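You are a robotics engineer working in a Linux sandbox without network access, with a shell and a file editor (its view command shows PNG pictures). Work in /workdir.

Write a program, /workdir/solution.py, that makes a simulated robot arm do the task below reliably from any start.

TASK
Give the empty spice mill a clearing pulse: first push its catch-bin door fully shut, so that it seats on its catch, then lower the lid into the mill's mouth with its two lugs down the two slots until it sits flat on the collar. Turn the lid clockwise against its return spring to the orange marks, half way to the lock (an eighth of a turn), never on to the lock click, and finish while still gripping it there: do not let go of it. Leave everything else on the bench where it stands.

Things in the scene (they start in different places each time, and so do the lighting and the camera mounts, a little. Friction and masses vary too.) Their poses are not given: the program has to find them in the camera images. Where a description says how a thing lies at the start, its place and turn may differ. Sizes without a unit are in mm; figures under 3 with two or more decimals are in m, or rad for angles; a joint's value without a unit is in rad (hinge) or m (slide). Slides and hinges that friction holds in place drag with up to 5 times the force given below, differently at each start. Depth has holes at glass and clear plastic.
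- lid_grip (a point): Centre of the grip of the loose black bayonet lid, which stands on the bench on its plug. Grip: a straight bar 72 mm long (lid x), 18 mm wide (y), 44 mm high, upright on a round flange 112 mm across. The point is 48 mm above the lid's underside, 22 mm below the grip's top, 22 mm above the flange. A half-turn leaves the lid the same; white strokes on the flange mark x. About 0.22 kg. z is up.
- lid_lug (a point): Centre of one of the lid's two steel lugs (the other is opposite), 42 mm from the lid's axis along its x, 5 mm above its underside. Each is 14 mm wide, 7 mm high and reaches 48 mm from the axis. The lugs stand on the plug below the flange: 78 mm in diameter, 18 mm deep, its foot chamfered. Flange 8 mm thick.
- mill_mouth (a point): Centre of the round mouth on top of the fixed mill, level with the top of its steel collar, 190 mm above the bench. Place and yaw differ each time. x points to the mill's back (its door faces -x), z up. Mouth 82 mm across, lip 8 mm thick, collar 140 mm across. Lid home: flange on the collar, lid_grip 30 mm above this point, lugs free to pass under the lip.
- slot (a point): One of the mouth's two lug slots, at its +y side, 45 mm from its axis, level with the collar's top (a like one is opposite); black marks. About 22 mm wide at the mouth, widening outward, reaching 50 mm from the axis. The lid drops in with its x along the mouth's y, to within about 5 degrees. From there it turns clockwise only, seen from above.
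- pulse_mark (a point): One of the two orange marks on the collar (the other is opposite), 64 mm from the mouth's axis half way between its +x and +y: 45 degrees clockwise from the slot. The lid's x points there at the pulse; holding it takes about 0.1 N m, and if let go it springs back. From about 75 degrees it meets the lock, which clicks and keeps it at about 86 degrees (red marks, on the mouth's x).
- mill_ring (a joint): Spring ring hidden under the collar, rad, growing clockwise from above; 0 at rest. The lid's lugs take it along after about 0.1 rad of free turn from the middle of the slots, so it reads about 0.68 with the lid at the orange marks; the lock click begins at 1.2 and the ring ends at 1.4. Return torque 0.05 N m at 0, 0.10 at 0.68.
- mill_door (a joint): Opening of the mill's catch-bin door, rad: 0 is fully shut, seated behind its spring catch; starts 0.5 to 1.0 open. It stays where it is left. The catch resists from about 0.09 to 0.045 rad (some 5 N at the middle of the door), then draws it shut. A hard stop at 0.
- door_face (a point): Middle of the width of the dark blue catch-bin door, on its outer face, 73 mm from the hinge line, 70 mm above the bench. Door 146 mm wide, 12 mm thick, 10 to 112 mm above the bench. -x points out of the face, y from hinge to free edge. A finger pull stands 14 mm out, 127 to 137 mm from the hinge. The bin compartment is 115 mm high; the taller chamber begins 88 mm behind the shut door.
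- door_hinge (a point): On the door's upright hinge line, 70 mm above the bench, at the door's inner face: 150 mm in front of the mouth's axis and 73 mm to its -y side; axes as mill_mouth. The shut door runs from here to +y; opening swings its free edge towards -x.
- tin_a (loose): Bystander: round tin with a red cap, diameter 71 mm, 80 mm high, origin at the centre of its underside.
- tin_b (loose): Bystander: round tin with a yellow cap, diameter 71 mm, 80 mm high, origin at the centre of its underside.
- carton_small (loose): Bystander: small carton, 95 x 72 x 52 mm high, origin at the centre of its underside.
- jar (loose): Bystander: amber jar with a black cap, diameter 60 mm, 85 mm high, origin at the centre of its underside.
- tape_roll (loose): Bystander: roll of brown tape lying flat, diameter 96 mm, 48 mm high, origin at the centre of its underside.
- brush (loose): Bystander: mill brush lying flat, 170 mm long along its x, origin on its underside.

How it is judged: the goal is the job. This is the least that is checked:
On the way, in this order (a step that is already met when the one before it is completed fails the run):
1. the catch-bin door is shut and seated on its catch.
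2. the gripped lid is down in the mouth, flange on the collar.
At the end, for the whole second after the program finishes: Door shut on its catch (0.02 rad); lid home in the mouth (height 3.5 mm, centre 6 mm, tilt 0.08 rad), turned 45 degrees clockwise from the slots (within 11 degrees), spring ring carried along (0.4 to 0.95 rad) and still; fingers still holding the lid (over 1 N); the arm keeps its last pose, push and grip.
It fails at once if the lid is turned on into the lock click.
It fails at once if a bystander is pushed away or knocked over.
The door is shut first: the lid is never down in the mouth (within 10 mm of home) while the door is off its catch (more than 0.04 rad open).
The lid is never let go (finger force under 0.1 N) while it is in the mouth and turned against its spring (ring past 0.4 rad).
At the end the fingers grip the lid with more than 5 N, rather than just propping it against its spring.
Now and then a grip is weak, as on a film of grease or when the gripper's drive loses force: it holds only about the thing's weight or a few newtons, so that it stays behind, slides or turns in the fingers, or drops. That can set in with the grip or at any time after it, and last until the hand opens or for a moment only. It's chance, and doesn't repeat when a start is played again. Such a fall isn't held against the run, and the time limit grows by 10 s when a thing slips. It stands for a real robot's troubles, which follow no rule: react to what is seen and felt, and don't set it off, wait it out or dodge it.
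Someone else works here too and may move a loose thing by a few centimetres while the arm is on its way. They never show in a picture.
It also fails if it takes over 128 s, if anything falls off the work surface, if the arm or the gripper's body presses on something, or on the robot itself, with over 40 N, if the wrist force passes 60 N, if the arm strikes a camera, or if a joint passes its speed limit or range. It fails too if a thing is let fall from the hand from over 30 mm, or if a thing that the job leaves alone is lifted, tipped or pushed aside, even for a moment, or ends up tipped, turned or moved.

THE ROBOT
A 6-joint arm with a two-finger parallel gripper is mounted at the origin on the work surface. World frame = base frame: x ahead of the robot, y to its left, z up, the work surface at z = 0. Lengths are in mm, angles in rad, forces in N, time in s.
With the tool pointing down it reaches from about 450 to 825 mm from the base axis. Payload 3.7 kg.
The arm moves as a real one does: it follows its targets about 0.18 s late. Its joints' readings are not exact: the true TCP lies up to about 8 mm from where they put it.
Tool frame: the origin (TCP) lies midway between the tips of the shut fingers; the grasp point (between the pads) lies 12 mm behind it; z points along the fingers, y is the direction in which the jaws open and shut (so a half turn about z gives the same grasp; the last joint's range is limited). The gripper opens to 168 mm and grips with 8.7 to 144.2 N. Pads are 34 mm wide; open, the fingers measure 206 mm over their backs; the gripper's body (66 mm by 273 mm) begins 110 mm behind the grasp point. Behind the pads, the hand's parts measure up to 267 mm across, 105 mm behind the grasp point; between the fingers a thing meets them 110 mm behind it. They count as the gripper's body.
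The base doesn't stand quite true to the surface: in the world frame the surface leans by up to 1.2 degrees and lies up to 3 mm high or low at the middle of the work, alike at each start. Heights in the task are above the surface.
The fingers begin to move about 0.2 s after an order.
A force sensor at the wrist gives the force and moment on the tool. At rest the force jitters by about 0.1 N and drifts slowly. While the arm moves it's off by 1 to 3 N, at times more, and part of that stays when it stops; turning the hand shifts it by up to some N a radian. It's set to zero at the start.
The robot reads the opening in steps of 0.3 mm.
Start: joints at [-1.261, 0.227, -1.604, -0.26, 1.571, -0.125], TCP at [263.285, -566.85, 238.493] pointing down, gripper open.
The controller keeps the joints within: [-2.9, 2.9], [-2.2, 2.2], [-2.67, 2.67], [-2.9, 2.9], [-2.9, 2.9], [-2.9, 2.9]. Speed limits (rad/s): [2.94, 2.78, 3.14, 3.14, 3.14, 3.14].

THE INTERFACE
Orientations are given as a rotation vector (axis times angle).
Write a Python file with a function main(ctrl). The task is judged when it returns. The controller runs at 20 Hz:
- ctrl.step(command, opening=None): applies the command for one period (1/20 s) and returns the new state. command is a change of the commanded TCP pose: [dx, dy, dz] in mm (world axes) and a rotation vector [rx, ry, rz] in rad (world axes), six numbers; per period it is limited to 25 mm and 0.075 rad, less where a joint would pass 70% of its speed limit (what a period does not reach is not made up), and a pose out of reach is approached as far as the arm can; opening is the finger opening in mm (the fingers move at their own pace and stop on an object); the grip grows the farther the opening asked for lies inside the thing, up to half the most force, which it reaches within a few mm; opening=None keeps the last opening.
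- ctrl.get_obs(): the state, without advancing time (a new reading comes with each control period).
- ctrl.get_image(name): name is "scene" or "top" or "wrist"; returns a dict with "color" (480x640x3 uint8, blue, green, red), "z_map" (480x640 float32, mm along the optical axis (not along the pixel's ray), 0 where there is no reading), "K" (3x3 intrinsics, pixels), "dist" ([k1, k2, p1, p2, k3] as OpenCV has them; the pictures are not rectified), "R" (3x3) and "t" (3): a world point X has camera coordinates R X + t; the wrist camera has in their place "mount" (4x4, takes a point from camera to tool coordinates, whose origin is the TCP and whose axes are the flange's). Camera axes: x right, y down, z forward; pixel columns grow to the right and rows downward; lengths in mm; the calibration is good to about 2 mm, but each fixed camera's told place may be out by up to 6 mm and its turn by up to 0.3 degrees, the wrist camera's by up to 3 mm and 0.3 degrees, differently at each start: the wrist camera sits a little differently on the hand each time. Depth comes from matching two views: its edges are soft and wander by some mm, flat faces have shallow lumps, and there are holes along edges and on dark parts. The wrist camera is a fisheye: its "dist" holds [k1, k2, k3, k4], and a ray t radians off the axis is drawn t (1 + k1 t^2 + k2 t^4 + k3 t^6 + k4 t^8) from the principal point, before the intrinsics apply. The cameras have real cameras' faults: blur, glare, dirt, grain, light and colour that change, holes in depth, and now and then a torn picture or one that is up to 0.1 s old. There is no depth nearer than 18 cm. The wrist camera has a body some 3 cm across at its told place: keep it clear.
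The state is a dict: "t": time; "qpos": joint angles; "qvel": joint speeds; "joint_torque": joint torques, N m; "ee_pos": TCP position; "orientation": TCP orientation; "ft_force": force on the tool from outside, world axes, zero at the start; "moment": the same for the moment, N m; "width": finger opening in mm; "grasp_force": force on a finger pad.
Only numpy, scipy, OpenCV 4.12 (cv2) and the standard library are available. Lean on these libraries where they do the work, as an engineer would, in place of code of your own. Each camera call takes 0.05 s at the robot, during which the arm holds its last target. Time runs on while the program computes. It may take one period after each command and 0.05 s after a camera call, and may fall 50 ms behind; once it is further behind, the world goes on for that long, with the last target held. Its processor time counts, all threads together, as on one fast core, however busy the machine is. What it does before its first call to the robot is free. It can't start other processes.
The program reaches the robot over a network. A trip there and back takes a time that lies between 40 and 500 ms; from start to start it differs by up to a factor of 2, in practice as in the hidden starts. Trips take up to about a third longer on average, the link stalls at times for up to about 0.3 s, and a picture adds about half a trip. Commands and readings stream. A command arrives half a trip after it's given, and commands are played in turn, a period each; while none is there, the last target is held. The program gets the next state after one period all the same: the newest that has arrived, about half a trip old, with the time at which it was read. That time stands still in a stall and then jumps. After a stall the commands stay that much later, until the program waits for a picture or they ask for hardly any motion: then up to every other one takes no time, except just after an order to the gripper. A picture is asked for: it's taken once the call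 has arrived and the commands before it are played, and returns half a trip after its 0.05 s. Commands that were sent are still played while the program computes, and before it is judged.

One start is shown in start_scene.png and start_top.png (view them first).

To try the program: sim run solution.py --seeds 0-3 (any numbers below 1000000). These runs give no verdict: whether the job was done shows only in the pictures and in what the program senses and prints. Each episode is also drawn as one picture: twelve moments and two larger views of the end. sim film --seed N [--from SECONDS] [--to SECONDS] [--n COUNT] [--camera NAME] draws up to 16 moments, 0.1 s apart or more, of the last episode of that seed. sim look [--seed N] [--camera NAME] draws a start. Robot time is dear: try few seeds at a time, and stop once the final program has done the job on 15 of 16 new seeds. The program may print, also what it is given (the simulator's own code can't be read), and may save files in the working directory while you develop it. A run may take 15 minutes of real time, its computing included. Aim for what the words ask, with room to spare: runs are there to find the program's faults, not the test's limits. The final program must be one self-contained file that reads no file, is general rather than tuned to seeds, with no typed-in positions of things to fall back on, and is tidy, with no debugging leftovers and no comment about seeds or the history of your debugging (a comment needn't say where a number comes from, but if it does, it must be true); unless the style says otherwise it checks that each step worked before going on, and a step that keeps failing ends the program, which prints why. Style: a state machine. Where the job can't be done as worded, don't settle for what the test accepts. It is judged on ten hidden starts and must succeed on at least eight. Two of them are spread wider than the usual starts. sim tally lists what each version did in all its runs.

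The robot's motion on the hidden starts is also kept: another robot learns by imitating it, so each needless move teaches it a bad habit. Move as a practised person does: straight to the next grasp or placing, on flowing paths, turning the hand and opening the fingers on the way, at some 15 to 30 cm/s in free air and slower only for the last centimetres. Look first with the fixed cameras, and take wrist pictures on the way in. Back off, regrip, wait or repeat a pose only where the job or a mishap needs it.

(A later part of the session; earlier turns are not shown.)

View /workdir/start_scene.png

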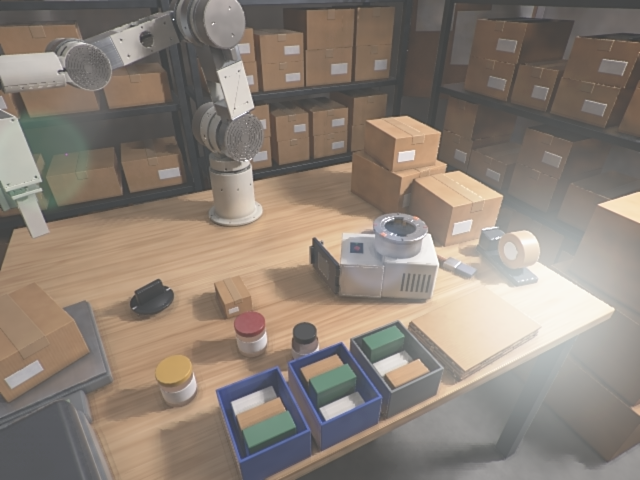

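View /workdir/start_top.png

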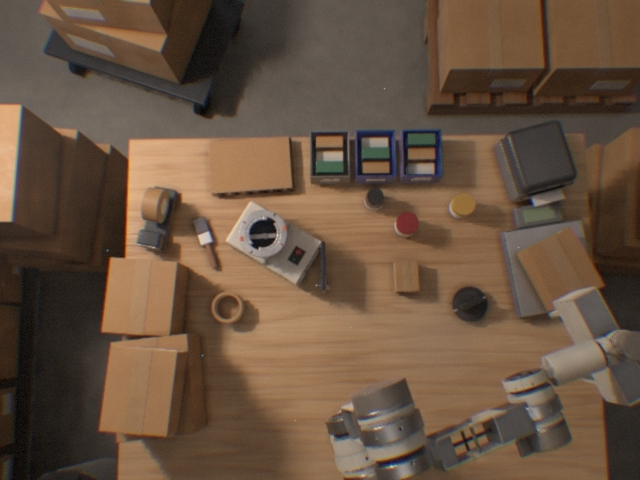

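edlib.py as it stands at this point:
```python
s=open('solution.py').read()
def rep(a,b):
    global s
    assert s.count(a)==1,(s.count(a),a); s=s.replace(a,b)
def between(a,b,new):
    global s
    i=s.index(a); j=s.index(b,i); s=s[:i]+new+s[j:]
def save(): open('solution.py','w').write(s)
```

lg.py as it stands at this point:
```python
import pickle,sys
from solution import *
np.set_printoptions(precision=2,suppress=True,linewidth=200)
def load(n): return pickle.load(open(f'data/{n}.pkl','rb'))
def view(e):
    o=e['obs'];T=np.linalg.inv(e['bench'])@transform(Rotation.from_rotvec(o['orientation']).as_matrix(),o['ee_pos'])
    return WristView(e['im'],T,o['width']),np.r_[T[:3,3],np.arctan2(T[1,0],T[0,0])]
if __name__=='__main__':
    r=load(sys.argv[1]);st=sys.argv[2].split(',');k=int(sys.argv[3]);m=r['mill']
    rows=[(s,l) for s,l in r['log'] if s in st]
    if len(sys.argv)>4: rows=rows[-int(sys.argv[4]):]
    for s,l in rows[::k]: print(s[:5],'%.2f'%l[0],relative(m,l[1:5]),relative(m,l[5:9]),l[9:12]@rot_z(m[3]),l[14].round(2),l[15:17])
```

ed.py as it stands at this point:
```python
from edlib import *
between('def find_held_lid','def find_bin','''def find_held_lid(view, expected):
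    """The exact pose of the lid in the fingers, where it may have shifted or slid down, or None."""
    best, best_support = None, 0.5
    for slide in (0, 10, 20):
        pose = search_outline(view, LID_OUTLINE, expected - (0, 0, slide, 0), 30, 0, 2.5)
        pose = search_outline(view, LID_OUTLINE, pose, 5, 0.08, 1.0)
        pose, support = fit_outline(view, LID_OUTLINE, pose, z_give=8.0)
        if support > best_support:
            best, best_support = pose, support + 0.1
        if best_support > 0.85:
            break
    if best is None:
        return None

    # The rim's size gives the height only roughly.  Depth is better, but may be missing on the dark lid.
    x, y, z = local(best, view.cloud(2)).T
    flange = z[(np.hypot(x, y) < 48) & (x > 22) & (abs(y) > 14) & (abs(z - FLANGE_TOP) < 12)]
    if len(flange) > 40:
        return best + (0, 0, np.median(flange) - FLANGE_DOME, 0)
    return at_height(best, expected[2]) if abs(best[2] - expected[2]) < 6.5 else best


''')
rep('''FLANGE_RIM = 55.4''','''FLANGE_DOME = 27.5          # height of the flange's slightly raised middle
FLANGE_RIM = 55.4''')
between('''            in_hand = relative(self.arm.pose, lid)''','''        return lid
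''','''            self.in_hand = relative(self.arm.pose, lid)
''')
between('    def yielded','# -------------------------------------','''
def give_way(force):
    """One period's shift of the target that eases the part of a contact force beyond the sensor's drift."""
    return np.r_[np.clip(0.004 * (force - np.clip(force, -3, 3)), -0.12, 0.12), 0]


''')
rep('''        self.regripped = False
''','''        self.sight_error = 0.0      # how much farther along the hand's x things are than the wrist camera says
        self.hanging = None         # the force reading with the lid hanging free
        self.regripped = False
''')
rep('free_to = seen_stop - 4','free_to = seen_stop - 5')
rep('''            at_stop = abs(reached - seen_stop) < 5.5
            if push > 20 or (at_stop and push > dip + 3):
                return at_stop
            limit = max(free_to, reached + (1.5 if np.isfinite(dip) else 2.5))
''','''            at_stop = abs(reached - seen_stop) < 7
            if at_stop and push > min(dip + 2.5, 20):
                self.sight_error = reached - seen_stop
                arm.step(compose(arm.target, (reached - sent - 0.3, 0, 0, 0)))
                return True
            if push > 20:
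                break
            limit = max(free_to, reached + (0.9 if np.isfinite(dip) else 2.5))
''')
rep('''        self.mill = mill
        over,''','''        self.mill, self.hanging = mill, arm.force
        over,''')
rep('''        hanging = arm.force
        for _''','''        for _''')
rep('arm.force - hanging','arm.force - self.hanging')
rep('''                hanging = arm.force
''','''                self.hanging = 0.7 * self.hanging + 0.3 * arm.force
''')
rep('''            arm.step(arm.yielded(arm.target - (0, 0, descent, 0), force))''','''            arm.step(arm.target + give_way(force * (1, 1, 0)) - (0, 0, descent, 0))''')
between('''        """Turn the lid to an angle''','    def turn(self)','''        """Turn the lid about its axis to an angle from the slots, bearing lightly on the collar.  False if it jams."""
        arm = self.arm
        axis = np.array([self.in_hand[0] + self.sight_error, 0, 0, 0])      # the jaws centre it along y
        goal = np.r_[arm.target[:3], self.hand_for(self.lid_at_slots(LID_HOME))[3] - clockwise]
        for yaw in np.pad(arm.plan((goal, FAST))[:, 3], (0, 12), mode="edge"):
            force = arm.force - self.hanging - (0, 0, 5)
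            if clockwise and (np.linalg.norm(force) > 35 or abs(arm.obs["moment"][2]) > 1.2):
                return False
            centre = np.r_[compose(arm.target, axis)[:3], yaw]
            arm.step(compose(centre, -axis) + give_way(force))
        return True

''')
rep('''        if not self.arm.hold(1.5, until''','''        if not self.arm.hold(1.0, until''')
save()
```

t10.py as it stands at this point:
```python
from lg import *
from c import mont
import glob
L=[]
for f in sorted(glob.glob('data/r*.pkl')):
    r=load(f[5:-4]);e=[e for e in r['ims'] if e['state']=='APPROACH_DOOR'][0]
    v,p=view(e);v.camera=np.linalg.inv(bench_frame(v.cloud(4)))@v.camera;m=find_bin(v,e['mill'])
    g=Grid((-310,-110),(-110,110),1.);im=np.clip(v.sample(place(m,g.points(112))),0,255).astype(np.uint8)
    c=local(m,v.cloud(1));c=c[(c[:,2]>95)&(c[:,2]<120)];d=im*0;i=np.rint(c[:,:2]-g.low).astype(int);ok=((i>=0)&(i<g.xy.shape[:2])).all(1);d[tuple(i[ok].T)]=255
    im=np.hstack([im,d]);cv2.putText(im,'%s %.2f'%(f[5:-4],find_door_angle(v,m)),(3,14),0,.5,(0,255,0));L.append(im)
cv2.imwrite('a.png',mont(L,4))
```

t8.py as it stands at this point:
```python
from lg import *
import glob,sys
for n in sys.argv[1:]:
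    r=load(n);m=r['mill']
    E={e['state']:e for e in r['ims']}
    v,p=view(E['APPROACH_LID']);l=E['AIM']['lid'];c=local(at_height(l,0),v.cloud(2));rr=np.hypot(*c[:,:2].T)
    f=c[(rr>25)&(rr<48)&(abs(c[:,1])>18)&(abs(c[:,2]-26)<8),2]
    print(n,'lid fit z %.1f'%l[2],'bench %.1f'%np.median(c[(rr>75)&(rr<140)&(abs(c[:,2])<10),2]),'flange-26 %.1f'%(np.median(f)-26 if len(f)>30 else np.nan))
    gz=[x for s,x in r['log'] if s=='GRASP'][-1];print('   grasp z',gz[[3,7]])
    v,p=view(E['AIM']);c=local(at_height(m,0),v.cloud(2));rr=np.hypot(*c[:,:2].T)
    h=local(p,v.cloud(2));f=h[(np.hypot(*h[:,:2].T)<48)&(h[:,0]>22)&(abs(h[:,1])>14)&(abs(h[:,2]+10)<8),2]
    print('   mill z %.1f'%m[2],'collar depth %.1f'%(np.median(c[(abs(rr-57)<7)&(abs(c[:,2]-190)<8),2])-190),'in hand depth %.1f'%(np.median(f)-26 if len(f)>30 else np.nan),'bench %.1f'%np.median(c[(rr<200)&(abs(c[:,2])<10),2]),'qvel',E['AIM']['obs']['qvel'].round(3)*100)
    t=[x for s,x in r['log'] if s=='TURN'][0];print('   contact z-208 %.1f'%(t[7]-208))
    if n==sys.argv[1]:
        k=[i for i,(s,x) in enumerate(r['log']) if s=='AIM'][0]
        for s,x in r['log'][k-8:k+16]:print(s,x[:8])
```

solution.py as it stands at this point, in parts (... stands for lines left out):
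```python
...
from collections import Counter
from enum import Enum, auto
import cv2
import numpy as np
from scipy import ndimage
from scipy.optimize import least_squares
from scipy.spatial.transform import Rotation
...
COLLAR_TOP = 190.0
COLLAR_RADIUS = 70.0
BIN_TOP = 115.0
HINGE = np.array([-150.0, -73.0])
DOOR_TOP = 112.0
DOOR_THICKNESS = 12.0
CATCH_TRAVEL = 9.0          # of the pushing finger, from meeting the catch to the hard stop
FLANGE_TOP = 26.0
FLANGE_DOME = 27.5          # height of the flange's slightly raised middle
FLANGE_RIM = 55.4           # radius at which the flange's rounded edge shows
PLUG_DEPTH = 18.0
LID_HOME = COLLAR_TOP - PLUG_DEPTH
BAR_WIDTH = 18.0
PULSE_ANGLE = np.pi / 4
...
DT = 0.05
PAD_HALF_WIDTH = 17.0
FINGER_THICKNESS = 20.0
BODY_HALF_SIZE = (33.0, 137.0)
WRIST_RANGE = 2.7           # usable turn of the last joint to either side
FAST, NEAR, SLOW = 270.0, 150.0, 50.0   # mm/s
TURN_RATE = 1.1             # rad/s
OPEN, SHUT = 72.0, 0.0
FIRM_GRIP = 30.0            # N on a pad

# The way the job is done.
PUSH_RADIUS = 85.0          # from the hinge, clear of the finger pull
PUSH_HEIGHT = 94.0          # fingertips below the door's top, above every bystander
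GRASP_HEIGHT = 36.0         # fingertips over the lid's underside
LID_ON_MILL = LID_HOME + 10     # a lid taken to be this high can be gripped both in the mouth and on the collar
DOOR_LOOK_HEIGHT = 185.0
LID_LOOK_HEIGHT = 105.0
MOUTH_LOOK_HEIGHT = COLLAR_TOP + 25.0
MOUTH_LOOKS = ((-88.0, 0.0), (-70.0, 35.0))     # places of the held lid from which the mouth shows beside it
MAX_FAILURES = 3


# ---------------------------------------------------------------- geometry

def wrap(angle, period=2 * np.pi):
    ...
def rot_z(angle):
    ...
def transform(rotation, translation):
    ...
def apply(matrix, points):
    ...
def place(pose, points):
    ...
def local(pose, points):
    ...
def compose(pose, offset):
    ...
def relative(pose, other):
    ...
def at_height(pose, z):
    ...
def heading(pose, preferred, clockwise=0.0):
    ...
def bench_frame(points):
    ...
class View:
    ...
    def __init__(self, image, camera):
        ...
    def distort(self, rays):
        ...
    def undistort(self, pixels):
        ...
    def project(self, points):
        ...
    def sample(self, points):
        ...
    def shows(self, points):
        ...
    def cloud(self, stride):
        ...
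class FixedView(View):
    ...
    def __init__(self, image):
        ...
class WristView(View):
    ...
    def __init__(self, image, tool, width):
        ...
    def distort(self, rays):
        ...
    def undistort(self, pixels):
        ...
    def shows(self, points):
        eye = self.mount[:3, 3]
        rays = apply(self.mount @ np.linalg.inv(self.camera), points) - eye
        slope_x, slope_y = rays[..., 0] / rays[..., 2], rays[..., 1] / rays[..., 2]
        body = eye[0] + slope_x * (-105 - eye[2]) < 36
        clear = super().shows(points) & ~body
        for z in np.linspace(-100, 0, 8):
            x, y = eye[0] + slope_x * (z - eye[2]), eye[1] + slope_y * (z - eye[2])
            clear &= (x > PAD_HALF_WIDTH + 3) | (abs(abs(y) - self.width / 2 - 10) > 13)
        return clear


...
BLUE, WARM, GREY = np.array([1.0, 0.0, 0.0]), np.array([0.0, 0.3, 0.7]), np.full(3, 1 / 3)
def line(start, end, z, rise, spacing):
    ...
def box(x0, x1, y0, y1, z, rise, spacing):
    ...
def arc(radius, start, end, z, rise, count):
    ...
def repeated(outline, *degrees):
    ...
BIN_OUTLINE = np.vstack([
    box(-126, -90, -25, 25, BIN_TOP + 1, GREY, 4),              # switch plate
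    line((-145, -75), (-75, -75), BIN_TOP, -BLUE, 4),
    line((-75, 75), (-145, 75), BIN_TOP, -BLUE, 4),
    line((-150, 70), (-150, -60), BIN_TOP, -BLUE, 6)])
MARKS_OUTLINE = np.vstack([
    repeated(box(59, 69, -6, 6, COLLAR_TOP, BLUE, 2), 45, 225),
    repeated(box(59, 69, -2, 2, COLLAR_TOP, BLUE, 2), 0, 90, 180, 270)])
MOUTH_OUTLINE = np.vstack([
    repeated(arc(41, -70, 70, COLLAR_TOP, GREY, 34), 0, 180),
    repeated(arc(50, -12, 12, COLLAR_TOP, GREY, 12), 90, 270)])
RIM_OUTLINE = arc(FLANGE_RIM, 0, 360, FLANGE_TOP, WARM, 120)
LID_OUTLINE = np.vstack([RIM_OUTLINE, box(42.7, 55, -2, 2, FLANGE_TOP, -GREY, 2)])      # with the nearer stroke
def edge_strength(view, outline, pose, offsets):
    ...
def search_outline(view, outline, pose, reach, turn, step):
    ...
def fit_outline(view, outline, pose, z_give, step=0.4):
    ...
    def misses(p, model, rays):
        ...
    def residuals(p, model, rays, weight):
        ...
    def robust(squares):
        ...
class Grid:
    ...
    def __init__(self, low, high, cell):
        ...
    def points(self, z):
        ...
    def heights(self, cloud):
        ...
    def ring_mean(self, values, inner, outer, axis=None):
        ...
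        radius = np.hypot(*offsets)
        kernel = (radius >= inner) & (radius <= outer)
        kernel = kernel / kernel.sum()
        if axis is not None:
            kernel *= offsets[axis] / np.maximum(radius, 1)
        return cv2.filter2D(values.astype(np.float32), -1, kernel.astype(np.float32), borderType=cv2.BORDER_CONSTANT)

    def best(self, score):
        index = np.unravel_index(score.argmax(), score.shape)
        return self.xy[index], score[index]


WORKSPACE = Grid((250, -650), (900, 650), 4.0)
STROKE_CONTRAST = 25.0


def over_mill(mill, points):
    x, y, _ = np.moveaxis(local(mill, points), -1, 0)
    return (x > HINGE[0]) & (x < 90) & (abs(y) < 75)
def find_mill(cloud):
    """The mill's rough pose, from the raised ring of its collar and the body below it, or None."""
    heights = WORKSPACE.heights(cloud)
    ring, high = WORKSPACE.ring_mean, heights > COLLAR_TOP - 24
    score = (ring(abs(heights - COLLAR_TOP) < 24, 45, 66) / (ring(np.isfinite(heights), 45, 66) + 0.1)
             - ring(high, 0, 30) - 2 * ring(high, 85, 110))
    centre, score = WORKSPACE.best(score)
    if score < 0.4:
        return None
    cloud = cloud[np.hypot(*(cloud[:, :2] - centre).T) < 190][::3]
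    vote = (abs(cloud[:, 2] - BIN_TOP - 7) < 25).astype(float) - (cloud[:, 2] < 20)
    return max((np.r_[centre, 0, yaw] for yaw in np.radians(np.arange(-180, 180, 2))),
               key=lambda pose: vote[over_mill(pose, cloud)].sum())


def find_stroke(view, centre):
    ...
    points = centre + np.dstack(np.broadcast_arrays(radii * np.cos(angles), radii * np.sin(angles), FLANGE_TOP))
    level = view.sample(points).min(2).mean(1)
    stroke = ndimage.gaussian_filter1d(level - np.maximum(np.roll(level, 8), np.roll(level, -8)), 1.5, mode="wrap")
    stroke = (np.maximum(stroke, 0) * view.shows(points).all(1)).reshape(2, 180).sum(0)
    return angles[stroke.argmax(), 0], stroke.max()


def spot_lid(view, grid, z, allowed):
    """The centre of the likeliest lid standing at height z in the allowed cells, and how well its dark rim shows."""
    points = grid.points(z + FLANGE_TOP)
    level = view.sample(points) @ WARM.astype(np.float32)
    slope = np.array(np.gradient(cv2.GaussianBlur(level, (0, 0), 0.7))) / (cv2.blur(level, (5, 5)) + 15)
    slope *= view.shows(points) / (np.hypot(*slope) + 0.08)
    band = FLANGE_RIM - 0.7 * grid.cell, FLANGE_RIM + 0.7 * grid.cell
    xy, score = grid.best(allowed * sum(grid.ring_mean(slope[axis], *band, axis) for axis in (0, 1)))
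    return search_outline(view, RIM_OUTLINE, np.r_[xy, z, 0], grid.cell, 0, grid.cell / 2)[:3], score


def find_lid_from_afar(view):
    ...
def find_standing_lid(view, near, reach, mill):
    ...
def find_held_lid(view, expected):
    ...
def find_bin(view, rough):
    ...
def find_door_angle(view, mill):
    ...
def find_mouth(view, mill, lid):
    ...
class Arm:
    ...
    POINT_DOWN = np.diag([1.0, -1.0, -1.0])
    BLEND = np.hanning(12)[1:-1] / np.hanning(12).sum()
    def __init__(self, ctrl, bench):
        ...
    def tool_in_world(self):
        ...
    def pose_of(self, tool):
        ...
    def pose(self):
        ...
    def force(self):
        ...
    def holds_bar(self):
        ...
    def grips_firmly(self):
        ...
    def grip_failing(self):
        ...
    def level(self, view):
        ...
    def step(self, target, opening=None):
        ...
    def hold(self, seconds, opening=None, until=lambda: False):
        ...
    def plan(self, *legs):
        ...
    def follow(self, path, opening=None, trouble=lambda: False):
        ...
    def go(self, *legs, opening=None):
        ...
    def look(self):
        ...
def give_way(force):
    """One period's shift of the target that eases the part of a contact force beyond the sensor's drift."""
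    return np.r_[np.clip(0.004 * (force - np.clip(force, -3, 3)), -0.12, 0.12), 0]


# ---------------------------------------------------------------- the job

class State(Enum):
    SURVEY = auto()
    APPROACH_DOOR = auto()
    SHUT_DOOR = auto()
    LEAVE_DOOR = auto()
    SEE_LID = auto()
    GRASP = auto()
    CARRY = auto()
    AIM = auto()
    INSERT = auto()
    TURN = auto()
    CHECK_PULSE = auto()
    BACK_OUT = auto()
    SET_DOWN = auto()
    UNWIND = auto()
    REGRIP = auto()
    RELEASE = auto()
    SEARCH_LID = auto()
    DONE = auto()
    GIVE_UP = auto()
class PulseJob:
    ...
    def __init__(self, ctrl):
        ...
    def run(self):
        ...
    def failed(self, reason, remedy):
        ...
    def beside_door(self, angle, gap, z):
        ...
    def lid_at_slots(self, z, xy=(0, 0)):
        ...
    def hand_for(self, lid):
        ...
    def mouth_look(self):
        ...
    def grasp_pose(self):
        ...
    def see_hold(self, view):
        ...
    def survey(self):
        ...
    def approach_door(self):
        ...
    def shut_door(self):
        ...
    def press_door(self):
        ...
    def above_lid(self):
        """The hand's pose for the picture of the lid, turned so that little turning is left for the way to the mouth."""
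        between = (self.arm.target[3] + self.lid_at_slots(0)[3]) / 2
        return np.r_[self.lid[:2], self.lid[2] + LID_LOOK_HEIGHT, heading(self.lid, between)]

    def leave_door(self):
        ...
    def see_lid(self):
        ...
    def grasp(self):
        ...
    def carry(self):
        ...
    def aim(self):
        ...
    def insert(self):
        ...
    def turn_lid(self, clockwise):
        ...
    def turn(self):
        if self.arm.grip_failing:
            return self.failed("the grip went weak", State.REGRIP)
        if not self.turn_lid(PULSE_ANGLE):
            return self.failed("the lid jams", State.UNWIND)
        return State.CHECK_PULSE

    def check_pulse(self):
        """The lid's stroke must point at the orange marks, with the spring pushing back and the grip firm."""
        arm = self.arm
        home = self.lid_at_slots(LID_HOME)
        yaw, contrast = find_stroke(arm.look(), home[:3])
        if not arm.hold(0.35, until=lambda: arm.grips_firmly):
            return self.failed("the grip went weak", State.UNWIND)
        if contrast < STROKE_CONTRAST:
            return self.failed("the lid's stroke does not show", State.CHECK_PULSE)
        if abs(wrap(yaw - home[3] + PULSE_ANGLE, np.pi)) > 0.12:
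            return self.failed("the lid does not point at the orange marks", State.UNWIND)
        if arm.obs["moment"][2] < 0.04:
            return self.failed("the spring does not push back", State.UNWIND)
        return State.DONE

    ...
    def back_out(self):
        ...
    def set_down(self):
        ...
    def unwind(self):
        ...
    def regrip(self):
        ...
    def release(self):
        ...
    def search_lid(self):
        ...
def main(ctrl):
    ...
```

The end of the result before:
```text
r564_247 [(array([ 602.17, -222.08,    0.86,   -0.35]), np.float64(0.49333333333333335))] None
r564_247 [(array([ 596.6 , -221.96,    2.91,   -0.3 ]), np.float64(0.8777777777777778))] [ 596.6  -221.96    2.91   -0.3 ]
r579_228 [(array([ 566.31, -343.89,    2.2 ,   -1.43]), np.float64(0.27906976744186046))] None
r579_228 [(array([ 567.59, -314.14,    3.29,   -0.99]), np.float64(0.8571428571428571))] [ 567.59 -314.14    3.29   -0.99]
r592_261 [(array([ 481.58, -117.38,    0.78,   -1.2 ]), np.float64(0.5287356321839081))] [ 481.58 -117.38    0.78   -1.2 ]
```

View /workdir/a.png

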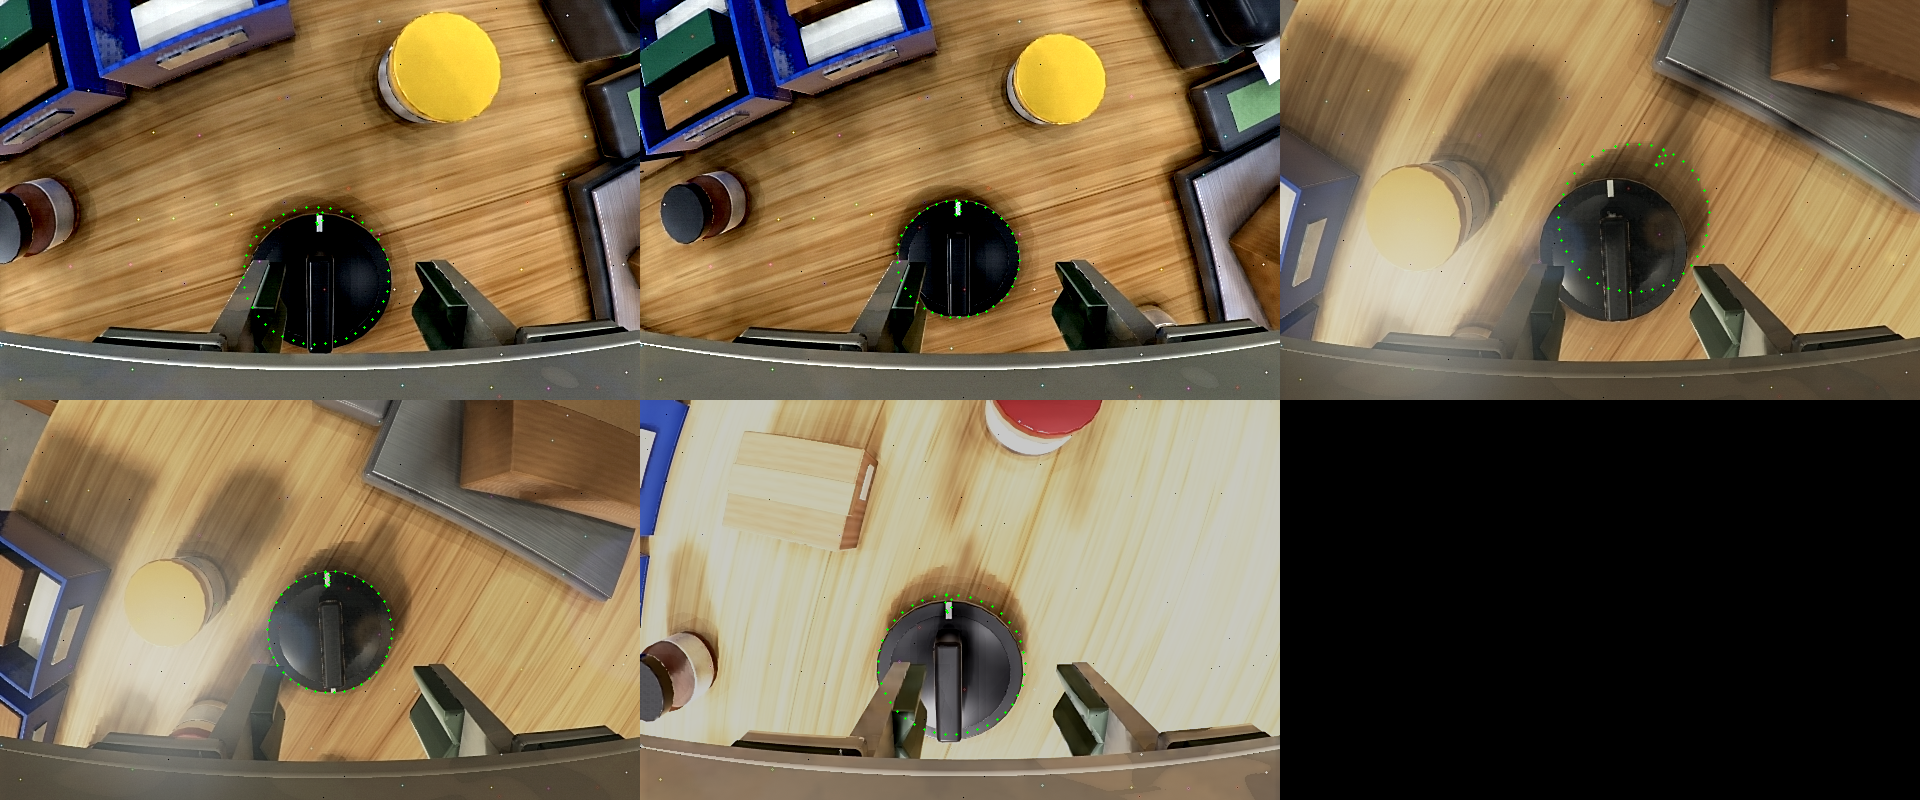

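```bash
cd /workdir; cat > ed.py <<'E'
from edlib import *
rep('(-105 - eye[2]) < 36','(-105 - eye[2]) < 30')
between('    def best(self','WORKSPACE = ','''    def peaks(self, score, count):
        """The places and values of the highest local maxima of a score, best first."""
        at_peak = (score == ndimage.maximum_filter(score, 3)) & (score > 0)
        order = np.argsort(-score[at_peak])[:count]
        return list(zip(self.xy[at_peak][order], score[at_peak][order]))


''')
rep('''    centre, score = WORKSPACE.best(score)
    if score < 0.4:
        return None
''','''    if score.max() < 0.4:
        return None
    centre, _ = WORKSPACE.peaks(score, 1)[0]
''')
between('def spot_lid','def find_held_lid','''def spot_lids(view, grid, z, allowed):
    """Yield rough poses of the likeliest lids at height z in the allowed cells: dark discs with a white stroke."""
    points = grid.points(z + FLANGE_TOP)
    level, shown = view.sample(points) @ WARM.astype(np.float32), view.shows(points)
    slope = np.array(np.gradient(cv2.GaussianBlur(level, (0, 0), 0.7))) / (cv2.blur(level, (5, 5)) + 15)
    slope *= shown / (np.hypot(*slope) + 0.2)
    band = FLANGE_RIM - 0.7 * grid.cell, FLANGE_RIM + 0.7 * grid.cell
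    rim = np.maximum(sum(grid.ring_mean(slope[axis], *band, axis) for axis in (0, 1)), 0)
    inside, outside = (grid.ring_mean(level * shown, *radii) / (grid.ring_mean(shown, *radii) + 0.01)
                       for radii in ((25, 52), (60, 75)))
    for xy, score in grid.peaks(allowed * rim * (outside - inside) / (abs(outside) + 10), 4):
        centre = search_outline(view, RIM_OUTLINE, np.r_[xy, z, 0], 1.5 * grid.cell, 0, grid.cell / 2)[:3]
        yaw, contrast = find_stroke(view, centre)
        if score > 0.03 and contrast > STROKE_CONTRAST:
            pose = np.r_[centre, yaw]
            yield pose if local(pose, view.camera[:3, 3])[0] > 0 else pose - (0, 0, 0, np.pi)


def find_lid_from_afar(view):
    """The rough pose of the lid on the bench in a fixed camera's picture, or None."""
    heights = WORKSPACE.heights(view.cloud(1))
    off_bench = WORKSPACE.ring_mean((heights < -30) | (heights > 60), 25, 65)
    for pose in spot_lids(view, WORKSPACE, 0.0, off_bench < 0.3):
        if fit_outline(view, RIM_OUTLINE, pose, z_give=0.05, step=1.5)[1] > 0.6:
            return pose
    return None


def find_standing_lid(view, near, reach, mill):
    """The pose of a lid standing within reach of a place, on the bench or at the mill's mouth, or None."""
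    grid = Grid(near[:2] - reach - 75, near[:2] + reach + 75, 2.5)
    within_reach = np.linalg.norm(grid.xy - near[:2], axis=2) < reach
    cloud = view.cloud(3)
    bench = cloud[(np.hypot(*(cloud[:, :2] - near[:2]).T) < reach + 90) & (abs(cloud[:, 2]) < 10), 2]
    on_bench = within_reach & ~over_mill(mill, grid.points(0))
    fits = [fit_outline(view, LID_OUTLINE, pose, z_give=0.05)
            for pose in spot_lids(view, grid, np.median(bench) if len(bench) > 50 else 0.0, on_bench)]
    pose, support = max(fits, key=lambda fit: fit[1], default=(None, 0))
    if support > 0.6:
        return pose

    on_mill = within_reach & (np.linalg.norm(grid.xy - mill[:2], axis=2) < 45)
    for pose in spot_lids(view, grid, mill[2] + LID_ON_MILL, on_mill):
        if np.hypot(*(pose - mill)[:2]) < 12:       # in the mouth, where its mirror image in the collar blurs the rim
            pose[:2] = mill[:2]
        yaw, contrast = find_stroke(view, pose[:3])
        if contrast > STROKE_CONTRAST:
            return np.r_[pose[:3], yaw]
    return None


''')
rep('''        """The hand's pose for the picture of the lid, turned so that little turning is left for the way to the mouth."""
        between = (self.arm.target[3] + self.lid_at_slots(0)[3]) / 2
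        return np.r_[self.lid[:2], self.lid[2] + LID_LOOK_HEIGHT, heading(self.lid, between)]
''','''        """The hand's pose for the picture of the lid, turned so that little turning is left for the way to the mouth."""
        between = (self.arm.target[3] + self.lid_at_slots(0)[3]) / 2
        return compose(np.r_[self.lid[:3], heading(self.lid, between)], LID_LOOK)
''')
rep('''LID_LOOK_HEIGHT = 105.0
''','''LID_LOOK = (-15.0, 0.0, 112.0, 0.0)             # the hand's pose from which the lid shows ahead of the fingers
''')
rep('self.hanging - (0, 0, 5)','self.hanging - (0, 0, 7)')
rep('''        if arm.obs["moment"][2] < 0.04:''','''        if arm.obs["moment"][2] - self.free_moment < 0.03:''')
rep('''        self.mill, self.hanging = mill, arm.force
''','''        self.mill, self.hanging, self.free_moment = mill, arm.force, arm.obs["moment"][2]
''')
rep('''        self.regripped = False
''','''        self.free_moment = None     # the same for the moment about the upright
        self.regripped = False
''')
save()
E
python3 ed.py
cat > reg.py <<'E'
import solution as S
from lg import *
import glob,time
fo=S.fit_outline;last=[]
def f2(*a,**k):
    r=fo(*a,**k);last.append(round(float(r[1]),2));return r
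S.fit_outline=f2
pk=Grid.peaks
def p2(s,*a):
    r=pk(s,*a);last.append('s%.2f'%r[0][1] if r else 's-');return r
Grid.peaks=p2
fs=S.find_stroke
def s3(*a):
    r=fs(*a);last.append('c%d'%r[1]);return r
S.find_stroke=s3
def show(tag,f):
    last.clear();t=time.process_time();x=f();print('  ',tag,x,' '.join(map(str,last)),'%.2fs'%(time.process_time()-t)) if sys.argv[1] in tag else 0
    return x
for f in sorted(glob.glob('data/r*.pkl')):
    r=load(f[5:-4]);m=r['mill'];n=f[5:-4]
    for e in r['ims']:
        if e['name']!='wrist':
            if sys.argv[1]=='afar':show(n+' afar '+e['name'],lambda:find_lid_from_afar(FixedView(e['im'])))
            continue
        v,p=view(e)
        if e['state'] in('SEE_LID','APPROACH_LID') and sys.argv[1]=='lid': show(n+' lid',lambda:find_standing_lid(v,e['lid'],80,e['mill']))
        if e['state']=='AIM' and sys.argv[1]=='aim':
            def g():
                h=find_held_lid(v,compose(p,e['in_hand']));return relative(p,h),relative(m,find_mouth(v,e['mill'],h))
            show(n+' aim',g)
        if e['state'] in('AIM','CHECK_PULSE') and sys.argv[1]=='mill':
            def g():
                l=find_standing_lid(v,m,80,m);return None if l is None else relative(m,l)
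            show(n+' mill '+e['state'],g)
E
python3 reg.py lid; python3 reg.py afar | cut -c1-110; python3 reg.py aim; python3 reg.py mill | cut -c1-130
```

```text
   r547_253 lid [ 406.61 -344.25    2.69   -1.39] s0.34 c151 0.94 c10 c16 c14 0.14s
   r550_230 lid [ 661.76 -125.46    2.4    -0.81] s0.26 c159 0.97 c11 c4 c32 0.46 0.15s
   r552_250 lid [ 364.91 -252.4     0.95    0.53] s0.45 c142 0.98 c5 c6 c3 0.12s
   r557_214 lid [ 664.94 -144.75    4.     -1.41] s0.35 c149 0.98 c14 c24 c21 0.13s
   r561_247 lid [ 536.05 -112.25    2.62   -0.42] s0.39 c149 0.93 c16 c13 c9 0.13s
   r562_234 lid [617.99 -93.07   2.49   0.58] s0.29 c127 0.98 c2 c4 c23 0.14s
   r564_247 lid [ 596.28 -222.75    0.86   -0.3 ] s0.28 c170 0.96 c2 c17 c47 0.3 0.17s
   r564_247 lid [ 596.02 -222.01    0.74   -0.3 ] s0.50 c140 0.89 c102 0.34 c8 c38 0.25 0.23s
   r564_285 lid [ 545.08 -134.71    2.23    1.11] s0.38 c131 0.84 c5 c4 c11 0.14s
   r568_290 lid [ 549.32 -210.5     0.06    0.17] s0.34 c131 0.92 c88 0.38 c23 c14 0.16s
   r570_226 lid [ 650.9  -286.31    2.21    1.7 ] s0.53 c131 0.97 c9 c15 c3 0.08s
   r571_244 lid [ 377.79 -277.85    2.59    1.17] s0.21 c141 0.96 c13 c22 c24 0.08s
   r572_268 lid [ 473.41 -344.54    2.63    1.48] s0.39 c141 0.9 c12 c2 c26 0.26 0.16s
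   r577_285 lid [ 416.83 -262.98    3.35   -0.15] s0.33 c162 0.94 c5 c5 c164 0.35 0.17s
   r579_228 lid [ 567.12 -314.35    2.19   -0.99] s0.22 c122 0.9 c13 c8 c25 0.28 0.17s
   r579_228 lid [ 566.96 -314.29    2.23   -0.99] s0.23 c121 0.91 c15 c13 c13 0.13s
   r579_228 lid [ 567.01 -314.19    2.23   -0.99] s0.23 c125 0.91 c18 c17 c12 0.15s
   r579_228 lid [ 566.91 -314.17    2.16   -0.99] s0.23 c125 0.9 c17 c18 c10 0.10s
   r580_288 lid [ 537.14 -117.88    1.48   -0.88] s0.53 c177 0.93 c123 0.35 c18 c11 0.11s
   r582_237 lid [ 475.59 -247.86    2.27    1.44] s0.40 c98 0.96 c3 c5 c5 0.08s
   r584_246 lid [ 555.93 -368.35    2.04   -0.62] s0.39 c158 0.93 c156 0.3 c19 c42 0.31 0.17s
   r587_233 lid [ 440.7  -135.25    1.73   -0.57] s0.17 c131 0.73 c6 c7 c9 0.10s
   r588_282 lid [ 611.43 -105.7     1.42   -0.84] s0.29 c137 0.98 c41 0.32 c22 c11 0.13s
   r592_261 lid [ 481.42 -112.44    0.78   -1.23] s0.17 c115 0.91 c29 0.26 c22 c113 0.11s
   r593_234 lid [ 465.09 -308.      2.69   -1.39] s0.13 c128 0.97 c15 c22 c4 0.08s
   r594_277 lid [ 624.12 -182.21    3.43   -0.4 ] s0.43 c168 0.97 c16 c15 c10 0.14s
   r600_257 lid [ 591.27 -290.97    3.1    -0.72] s0.38 c116 0.97 c14 c76 0.33 c30 0.29 0.22s
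   r602_239 lid [533.66 -90.89   0.78   1.42] s0.37 c160 0.96 c3 c3 c2 0.14s
   r603_272 lid [ 509.76 -264.43    2.48    0.61] s0.45 c138 0.91 c11 c2 c0 0.15s
   r606_222 lid [ 628.42 -183.22    1.71   -1.25] s0.48 c124 0.96 c7 c19 c11 0.12s
   r606_277 lid [ 500.   -192.09    2.27   -0.06] s0.27 c149 0.95 c153 0.5 c12 c4 0.17s
   r607_232 lid [ 429.79 -121.02    0.97    0.79] s0.26 c124 0.99 c39 0.38 c9 c3 0.10s
   r607_281 lid [ 521.38 -322.1     3.5    -1.38] s0.14 c60 0.96 c8 c3 c7 0.12s
   r611_251 lid [ 559.12 -269.31    1.25   -0.3 ] s0.35 c141 0.9 c10 c97 0.36 c22 0.19s
   r611_251 lid [ 559.26 -269.53    1.97   -0.31] s0.20 c135 0.95 c5 c8 c42 0.3 0.17s
   r612_230 lid [ 616.19 -176.79    3.67    0.61] s0.31 c171 0.96 c7 c10 c135 0.26 0.18s
   r547_253 afar top [ 408.   -348.      0.      1.76] s0.24 c43 0.93 0.72s
   r547_253 afar scene None s0.06 c68 0.5 c26 0.34 c4 c6 0.84s
   r550_230 afar top [ 680.   -154.      0.      2.34] s0.29 c116 0.96 0.58s
   r550_230 afar scene [ 684.   -150.      0.     -0.82] s0.24 c149 0.82 0.69s
   r552_250 afar top [ 360.   -258.      0.      0.54] s0.19 c54 0.93 0.64s
   r552_250 afar scene None s0.33 c96 0.59 c28 0.34 c7 c42 0.33 0.80s
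   r557_214 afar top [ 660.   -148.      0.      1.75] s0.26 c59 0.94 0.69s
   r557_214 afar scene [ 668.   -150.      0.     -1.48] s0.25 c83 0.84 0.71s
   r561_247 afar top [ 536.   -114.      0.      2.72] s0.26 c148 0.93 0.69s
   r561_247 afar scene [ 550.   -114.      0.     -0.42] s0.25 c108 0.82 0.66s
   r562_234 afar top [614.   -82.     0.    -2.57] s0.29 c122 0.97 0.62s
   r562_234 afar scene [610.   -80.     0.     0.68] s0.27 c110 0.78 0.69s
   r564_247 afar top [ 618.   -248.      0.      2.84] s0.23 c77 0.95 0.70s
   r564_247 afar scene [ 624.   -244.      0.     -0.28] s0.23 c147 0.69 0.72s
   r564_285 afar top [ 550.   -134.      0.      1.17] s0.21 c55 0.82 0.70s
   r564_285 afar scene None s0.19 c99 0.57 c36 0.53 c22 c30 0.28 0.76s
   r568_290 afar top [ 546.   -230.      0.     -2.97] s0.27 c64 0.93 0.70s
   r568_290 afar scene [ 550.   -226.      0.      0.21] s0.22 c105 0.73 0.72s
   r570_226 afar top [ 652.   -290.      0.      1.69] s0.27 c98 0.95 0.69s
   r570_226 afar scene [ 652.   -284.      0.     -1.54] s0.30 c104 0.75 0.69s
   r571_244 afar top [ 410.   -262.      0.      1.19] s0.29 c87 0.96 0.67s
   r571_244 afar scene [ 422.   -270.      0.      1.05] s0.22 c75 0.66 0.62s
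   r572_268 afar top [ 446.   -358.      0.      1.48] s0.19 c75 0.93 0.58s
   r572_268 afar scene [ 450.   -358.      0.      1.64] s0.19 c97 0.62 0.61s
   r577_285 afar top [ 426. -260.    0.    3.] s0.23 c90 0.96 0.63s
   r577_285 afar scene [ 426.   -264.      0.     -0.17] s0.20 c128 0.64 0.64s
   r579_228 afar top [ 562.   -320.      0.      2.09] s0.24 c52 0.89 0.67s
   r579_228 afar scene [ 576.   -314.      0.     -1.06] s0.23 c12 c101 0.68 0.71s
   r580_288 afar top [ 534.   -108.      0.      2.27] s0.21 c88 0.92 0.66s
   r580_288 afar scene [ 552.   -124.      0.     -0.94] s0.26 c98 0.72 0.70s
   r582_237 afar top [ 478.   -256.      0.      1.45] s0.25 c81 0.96 0.70s
   r582_237 afar scene None s0.21 c89 0.6 c13 c10 c13 0.72s
   r584_246 afar top [ 534.   -374.      0.      2.46] s0.23 c56 0.8 0.65s
   r584_246 afar scene None s0.14 c81 0.57 c13 c13 c25 0.27 0.76s
   r587_233 afar top [ 448.   -134.      0.      2.57] s0.20 c122 0.93 0.69s
   r587_233 afar scene [ 448.   -138.      0.     -0.61] s0.23 c113 0.68 0.71s
   r588_282 afar top [ 618.  -108.     0.     2.3] s0.25 c102 0.91 0.69s
   r588_282 afar scene [ 618.   -106.      0.     -0.87] s0.16 c94 0.69 0.73s
   r592_261 afar top [ 464.  -138.     0.     1.9] s0.25 c58 0.96 0.66s
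   r592_261 afar scene [ 472.   -130.      0.     -1.13] s0.30 c31 0.36 c79 0.67 0.66s
   r593_234 afar top [ 502.   -332.      0.      1.76] s0.24 c82 0.95 0.56s
   r593_234 afar scene [ 506.   -324.      0.     -1.33] s0.16 c79 0.68 0.57s
   r594_277 afar top [ 622.   -180.      0.      2.74] s0.23 c88 0.83 0.61s
   r594_277 afar scene [ 630.  -186.     0.    -0.4] s0.25 c136 0.68 0.72s
   r600_257 afar top [ 600.   -280.      0.      2.43] s0.24 c95 0.92 0.70s
   r600_257 afar scene [ 600.   -290.      0.     -0.73] s0.11 c81 0.63 0.62s
   r602_239 afar top [534.   -88.     0.     1.43] s0.15 c55 0.74 0.70s
   r602_239 afar scene None s0.21 c10 c11 c9 c19 0.67s
   r603_272 afar top [ 508.   -268.      0.      0.61] s0.21 c91 0.94 0.69s
   r603_272 afar scene [ 518.  -270.     0.     0.7] s0.27 c106 0.66 0.70s
   r603_278 afar top [ 508.   -268.      0.      0.61] s0.21 c91 0.94 0.65s
   r603_278 afar scene [ 518.  -270.     0.     0.7] s0.27 c106 0.66 0.61s
   r606_222 afar top [ 624.  -176.     0.     1.9] s0.26 c105 0.95 0.84s
   r606_222 afar scene [ 640.   -184.      0.     -1.29] s0.17 c100 0.81 0.72s
   r606_277 afar top [ 526.   -162.      0.      3.09] s0.24 c95 0.87 0.63s
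   r606_277 afar scene [ 520.   -164.      0.     -0.03] s0.28 c118 0.62 0.58s
   r607_232 afar top [ 456.   -112.      0.      0.79] s0.22 c76 0.88 0.69s
   r607_232 afar scene None s0.21 c74 0.53 c21 c14 c8 0.69s
   r607_281 afar top [ 524.   -318.      0.      1.76] s0.19 c82 0.93 0.65s
   r607_281 afar scene None s0.21 c183 0.58 c10 c95 0.5 c98 0.28 0.73s
   r609_234 afar top [ 456.   -112.      0.      0.79] s0.22 c76 0.88 0.62s
   r609_234 afar scene None s0.21 c74 0.53 c21 c14 c8 0.70s
   r611_251 afar top [ 556.   -272.      0.      2.83] s0.24 c80 0.93 0.72s
   r611_251 afar scene [ 566.   -270.      0.     -0.33] s0.26 c116 0.76 0.86s
   r612_230 afar top [ 620.   -176.      0.     -2.53] s0.24 c102 0.93 0.70s
   r612_230 afar scene [ 626.   -174.      0.      0.66] s0.20 c122 0.69 0.70s
   r547_253 aim (array([ -0.95,  -0.31, -37.12,   0.01]), array([ 0.03, -0.03, -0.07, -0.  ])) 0.89 0.82 0.13s
   r550_230 aim (array([  1.2 ,  -0.05, -33.27,   0.  ]), array([ 0.02, -0.  , -0.02, -0.  ])) 0.87 0.92 0.22s
   r552_250 aim (array([  0.05,  -1.7 , -36.49,   0.  ]), array([ 0.09, -0.  ,  0.05, -0.  ])) 0.94 0.99 0.19s
   r557_214 aim (array([ -0.26,   1.62, -36.78,   0.01]), array([ 0.03, -0.02, -0.01, -0.  ])) 0.91 0.93 0.26s
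   r561_247 aim (array([ -0.88,  -0.51, -36.94,   0.01]), array([ 0.05, -0.02, -0.03, -0.  ])) 0.92 0.92 0.23s
   r562_234 aim (array([  0.18,  -0.79, -34.33,  -0.  ]), array([ 0.16, -0.  ,  0.04, -0.  ])) 0.88 0.95 0.24s
   r564_247 aim (array([  0.44,  -0.24, -36.34,   0.  ]), array([-0.02, -0.02, -0.1 ,  0.  ])) 0.91 0.82 0.18s
   r564_285 aim (array([  0.35,  -0.16, -36.75,   0.01]), array([-0.07, -0.05, -0.1 ,  0.  ])) 0.92 0.84 0.25s
   r568_290 aim (array([  0.33,   0.71, -36.04,   0.  ]), array([ 0.01, -0.02, -0.06, -0.  ])) 0.89 0.87 0.22s
   r570_226 aim (array([ -0.2 ,  -0.35, -36.71,  -0.  ]), array([-0.06, -0.04, -0.15,  0.  ])) 0.79 0.78 0.24s
   r571_244 aim (array([  0.68,   1.95, -36.45,   0.01]), array([0., 0., 0., 0.])) 0.89 0.6 0.24s
   r572_268 aim (array([  0.36,  -0.7 , -36.06,  -0.  ]), array([ 0.25, -0.03,  0.04, -0.  ])) 0.82 0.92 0.26s
   r577_285 aim (array([  0.09,   1.42, -36.48,  -0.  ]), array([ 0.01, -0.01, -0.02, -0.  ])) 0.84 0.88 0.23s
   r580_288 aim (array([  0.99,   2.29, -34.45,  -0.  ]), array([-0.03, -0.06, -0.07,  0.  ])) 0.8 0.81 0.19s
   r582_237 aim (array([  0.52,  -0.89, -36.63,  -0.  ]), array([ 0.02, -0.01, -0.01, -0.  ])) 0.79 0.89 0.19s
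   r584_246 aim (array([ -0.11,  -0.18, -36.13,   0.01]), array([ 0.02, -0.03, -0.06, -0.  ])) 0.91 0.9 0.24s
   r587_233 aim (array([  0.67,  -0.55, -33.14,  -0.  ]), array([ 0.13, -0.06, -0.08, -0.  ])) 0.81 0.95 0.24s
   r588_282 aim (array([  0.11,   0.47, -35.99,   0.01]), array([ 0.05, -0.  ,  0.03, -0.  ])) 0.89 0.93 0.18s
   r592_261 aim (array([ -4.05,  -0.35, -36.58,  -0.01]), array([0., 0., 0., 0.])) 0.83 0.69 0.26s
   r593_234 aim (array([ -0.77,  -2.28, -36.23,  -0.  ]), array([ 0.08, -0.  ,  0.07, -0.  ])) 0.91 0.88 0.23s
   r594_277 aim (array([ -0.87,   2.43, -37.53,   0.01]), array([ 0.02, -0.01, -0.04, -0.  ])) 0.89 0.9 0.25s
   r600_257 aim (array([ -1.11,  -0.32, -37.61,  -0.  ]), array([ 0.08, -0.02, -0.  , -0.  ])) 0.85 0.8 0.18s
   r602_239 aim (array([  0.17,  -1.18, -36.45,   0.01]), array([ 0.06, -0.02, -0.03, -0.  ])) 0.91 0.86 0.27s
   r603_272 aim (array([ -0.16,  -1.4 , -36.8 ,   0.01]), array([-0.02, -0.06, -0.12,  0.  ])) 0.92 0.75 0.25s
   r606_222 aim (array([  0.16,   0.37, -36.18,  -0.  ]), array([ 0.11,  0.01,  0.06, -0.  ])) 0.81 0.86 0.27s
   r606_277 aim (array([ -1.09,  -2.45, -36.08,   0.01]), array([ 0.09, -0.03,  0.  , -0.  ])) 0.87 0.86 0.27s
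   r607_232 aim (array([ -0.43,  -1.91, -37.27,   0.  ]), array([ 0.03, -0.03, -0.05, -0.  ])) 0.94 0.85 0.28s
   r607_281 aim (array([ -0.54,   1.04, -36.46,   0.  ]), array([-0.06, -0.03, -0.11,  0.  ])) 0.84 0.87 0.28s
   r611_251 aim (array([  0.08,  -0.11, -36.27,   0.  ]), array([ 0.09, -0.02, -0.02, -0.  ])) 0.85 0.88 0.26s
   r612_230 aim (array([  0.14,   1.95, -36.69,  -0.  ]), array([ 0.03, -0.01,  0.  , -0.  ])) 0.88 0.95 0.25s
   r547_253 mill AIM [-27.1   -4.34 182.     0.74] s0.04 c27 0.4 c17 c31 s0.10 c77 c77 0.27s
   r547_253 mill CHECK_PULSE [  0.     0.   182.     0.81] s0.10 c13 c44 0.33 c44 0.34 c41 0.33 s0.24 c141 c141 0.36s
   r550_230 mill AIM [-22.51 -16.   182.     1.49] s0.08 c4 c16 c15 s0.15 c69 c69 0.19s
   r550_230 mill CHECK_PULSE [  0.     0.   182.     0.81] s0.12 c10 c13 c5 c23 s0.30 c161 c138 0.19s
   r552_250 mill AIM [-23.02   1.23 182.     0.72] s0.03 c15 c75 c20 c11 s0.12 c36 c36 0.20s
   r552_250 mill CHECK_PULSE [  0.     0.   182.     0.81] s0.11 c18 c11 c5 c60 s0.31 c43 c72 0.18s
   r557_214 mill AIM [-24.88 -10.46 182.    -0.75] s0.03 c21 c32 c36 c25 s0.16 c79 c79 0.19s
   r557_214 mill CHECK_PULSE [  0.     0.   182.     0.79] s0.13 c1 c7 c59 c80 s0.27 c142 c116 0.19s
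   r561_247 mill AIM [-25.71 -10.45 182.    -0.74] s0.02 c36 c34 c42 c43 s0.15 c98 c98 0.20s
   r561_247 mill CHECK_PULSE [  0.     0.   182.     0.78] s0.16 c2 c3 c3 c4 s0.28 c155 c158 0.18s
   r562_234 mill AIM [-23.88  -2.48 182.     0.76] s0.01 c19 c66 c33 c56 s0.10 c43 c43 0.20s
   r562_234 mill CHECK_PULSE [  0.     0.   182.     0.81] s0.07 c11 c5 c65 c53 s0.20 c81 c93 0.19s
   r564_247 mill AIM [-24.64  -0.69 182.     0.73] s0.07 c36 0.16 c31 0.0 s0.16 c92 c92 0.23s
   r564_247 mill CHECK_PULSE [  0.     0.   182.     0.79] s0.14 c15 c0 c19 c15 s0.34 c141 c139 0.20s
   r564_285 mill AIM [-22.96 -15.59 182.     1.55] s0.04 c16 c34 0.17 c23 s0.17 c36 c36 0.23s
   r564_285 mill CHECK_PULSE [  0.    0.  182.    0.8] s0.13 c0 c2 c132 s0.30 c177 c167 0.18s
   r568_290 mill AIM [-26.37  -2.49 182.     0.73] s0.06 c25 0.29 c12 s0.12 c66 c66 0.22s
   r568_290 mill CHECK_PULSE [  0.     0.   182.     0.81] s0.08 c19 c16 c7 c6 s0.26 c132 c123 0.19s
   r570_226 mill AIM [-25.04  -3.69 182.     0.78] s0.02 c46 c5 c5 c24 s0.11 c100 c100 0.19s
   r570_226 mill CHECK_PULSE [  0.     0.   182.     0.78] s0.13 c1 c0 c10 c23 s0.34 c75 c67 0.19s
   r571_244 mill AIM [-26.88  -6.57 182.     0.77] s0.03 c27 0.15 c32 s0.06 c16 c59 c59 0.22s
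   r571_244 mill CHECK_PULSE [  0.     0.   182.     0.75] s0.03 c20 c8 s0.19 c147 c94 0.19s
   r572_268 mill AIM [-25.65  -4.32 182.     0.78] s0.02 c9 c13 c16 c79 s0.14 c17 c38 c38 0.19s
   r572_268 mill CHECK_PULSE [  0.    0.  182.    0.8] s0.12 c4 c5 c3 c2 s0.22 c62 c68 0.19s
   r577_285 mill AIM [-24.61 -10.92 182.    -0.72] s0.03 c24 c23 c54 c37 s0.11 c93 c93 0.19s
   r577_285 mill CHECK_PULSE [  0.     0.   182.     0.82] s0.11 c5 c2 c40 c68 s0.32 c58 c57 0.19s
   r580_288 mill AIM [-20.79 -12.52 182.     1.54] s0.01 c27 c11 c3 s0.18 c56 c56 0.19s
   r580_288 mill CHECK_PULSE [  0.     0.   182.     0.82] s0.12 c1 c99 c74 s0.34 c154 c100 0.20s
   r582_237 mill AIM [-23.61 -14.32 182.     0.93] s0.02 c10 c5 c33 c7 s0.10 c5 c30 c30 0.20s
   r582_237 mill CHECK_PULSE [  0.     0.   182.     0.81] s0.09 c15 c3 c34 c20 s0.25 c95 c78 0.19s
   r584_246 mill AIM [-24.72 -10.82 182.    -0.73] s0.04 c15 c12 c23 c41 s0.11 c76 c76 0.19s
   r584_246 mill CHECK_PULSE [  0.     0.   182.     0.82] s0.14 c10 c13 c20 c93 s0.23 c151 c152 0.19s
   r587_233 mill AIM [-26.4   -4.3  182.     0.73] s0.03 c8 c7 s0.06 c55 c55 0.18s
   r587_233 mill CHECK_PULSE [  0.     0.   182.     0.81] s0.05 c23 c17 c11 s0.12 c73 c73 0.18s
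   r588_282 mill AIM [-26.05  -4.07 182.     0.76] s0.06 c8 c14 s0.13 c85 c85 0.20s
   r588_282 mill CHECK_PULSE [  0.     0.   182.     0.81] s0.09 c30 0.34 c17 c3 c53 s0.25 c106 c103 0.22s
   r592_261 mill AIM [-26.71  -8.25 182.    -0.79] s0.01 c17 c34 c35 c13 s0.04 c55 c55 0.20s
   r592_261 mill CHECK_PULSE [  0.    0.  182.    0.8] s0.04 c17 c30 c19 c36 s0.24 c118 c112 0.21s
   r593_234 mill AIM [-25.    -0.37 182.     0.69] s0.05 c10 c7 s0.10 c28 c28 0.19s
   r593_234 mill CHECK_PULSE [  0.     0.   182.     0.76] s0.06 c23 c11 c20 c7 s0.18 c107 c107 0.20s
   r594_277 mill AIM [-34.31 -13.68 182.     1.34] s0.04 c33 0.27 c23 c30 s0.10 c43 c43 0.23s
   r594_277 mill CHECK_PULSE [  0.     0.   182.     0.83] s0.07 c6 c13 s0.22 c144 c79 0.20s
   r600_257 mill AIM [-25.75 -11.23 182.    -0.73] s0.04 c15 c74 0.15 c17 c41 s0.10 c104 c104 0.24s
   r600_257 mill CHECK_PULSE [  0.     0.   182.     0.76] s0.11 c6 c5 c9 c28 s0.33 c80 c78 0.19s
   r602_239 mill AIM [-25.44 -10.45 182.    -0.74] s0.02 c24 c25 c37 c47 s0.12 c87 c87 0.18s
   r602_239 mill CHECK_PULSE [  0.     0.   182.     0.81] s0.15 c9 c14 c8 c0 s0.23 c144 c146 0.19s
   r603_272 mill AIM [-21.06 -13.7  182.     1.58] s0.04 c31 0.13 c29 0.21 c26 c33 s0.18 c35 c35 0.30s
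   r603_272 mill CHECK_PULSE [  0.     0.   182.     0.73] s0.15 c7 c2 c2 c68 s0.31 c64 c131 0.21s
   r606_222 mill AIM [-26.03  -6.89 182.    -0.79] s0.05 c99 0.22 c35 0.19 c0 c23 s0.13 c40 c40 0.30s
   r606_222 mill CHECK_PULSE [  0.     0.   182.     0.81] s0.11 c2 c3 c24 c17 s0.33 c78 c80 0.21s
   r606_277 mill AIM [-24.97  -1.18 182.     0.73] s0.03 c24 c65 c22 c46 s0.11 c78 c78 0.18s
   r606_277 mill CHECK_PULSE [  0.     0.   182.     0.81] s0.14 c11 c7 c8 s0.27 c96 c75 0.19s
   r607_232 mill AIM [-24.96 -11.54 182.    -0.72] s0.02 c32 c32 c34 c49 s0.14 c102 c102 0.20s
   r607_232 mill CHECK_PULSE [  0.    0.  182.    0.8] s0.11 c3 c4 c3 s0.18 c104 c104 0.19s
   r607_281 mill AIM [-25.39 -12.02 182.     1.5 ] s0.03 c52 c7 c4 s0.07 c54 c54 0.19s
   r607_281 mill CHECK_PULSE [  0.     0.   182.     0.75] s0.05 c4 c17 c25 s0.10 c43 c32 0.19s
   r611_251 mill AIM [-25.66  -4.25 182.     0.76] s0.06 c8 c10 c27 0.2 s0.11 c87 c87 0.24s
   r611_251 mill CHECK_PULSE [  0.     0.   182.     0.81] s0.09 c19 c15 c20 c34 s0.26 c139 c143 0.20s
   r612_230 mill AIM [-26.78  -5.99 182.     0.76] s0.05 c14 c42 0.21 c9 s0.12 c102 c102 0.25s
   r612_230 mill CHECK_PULSE [  0.     0.   182.     0.83] s0.09 c39 0.33 c40 0.31 c35 0.34 c6 s0.27 c158 c116 0.26s
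```

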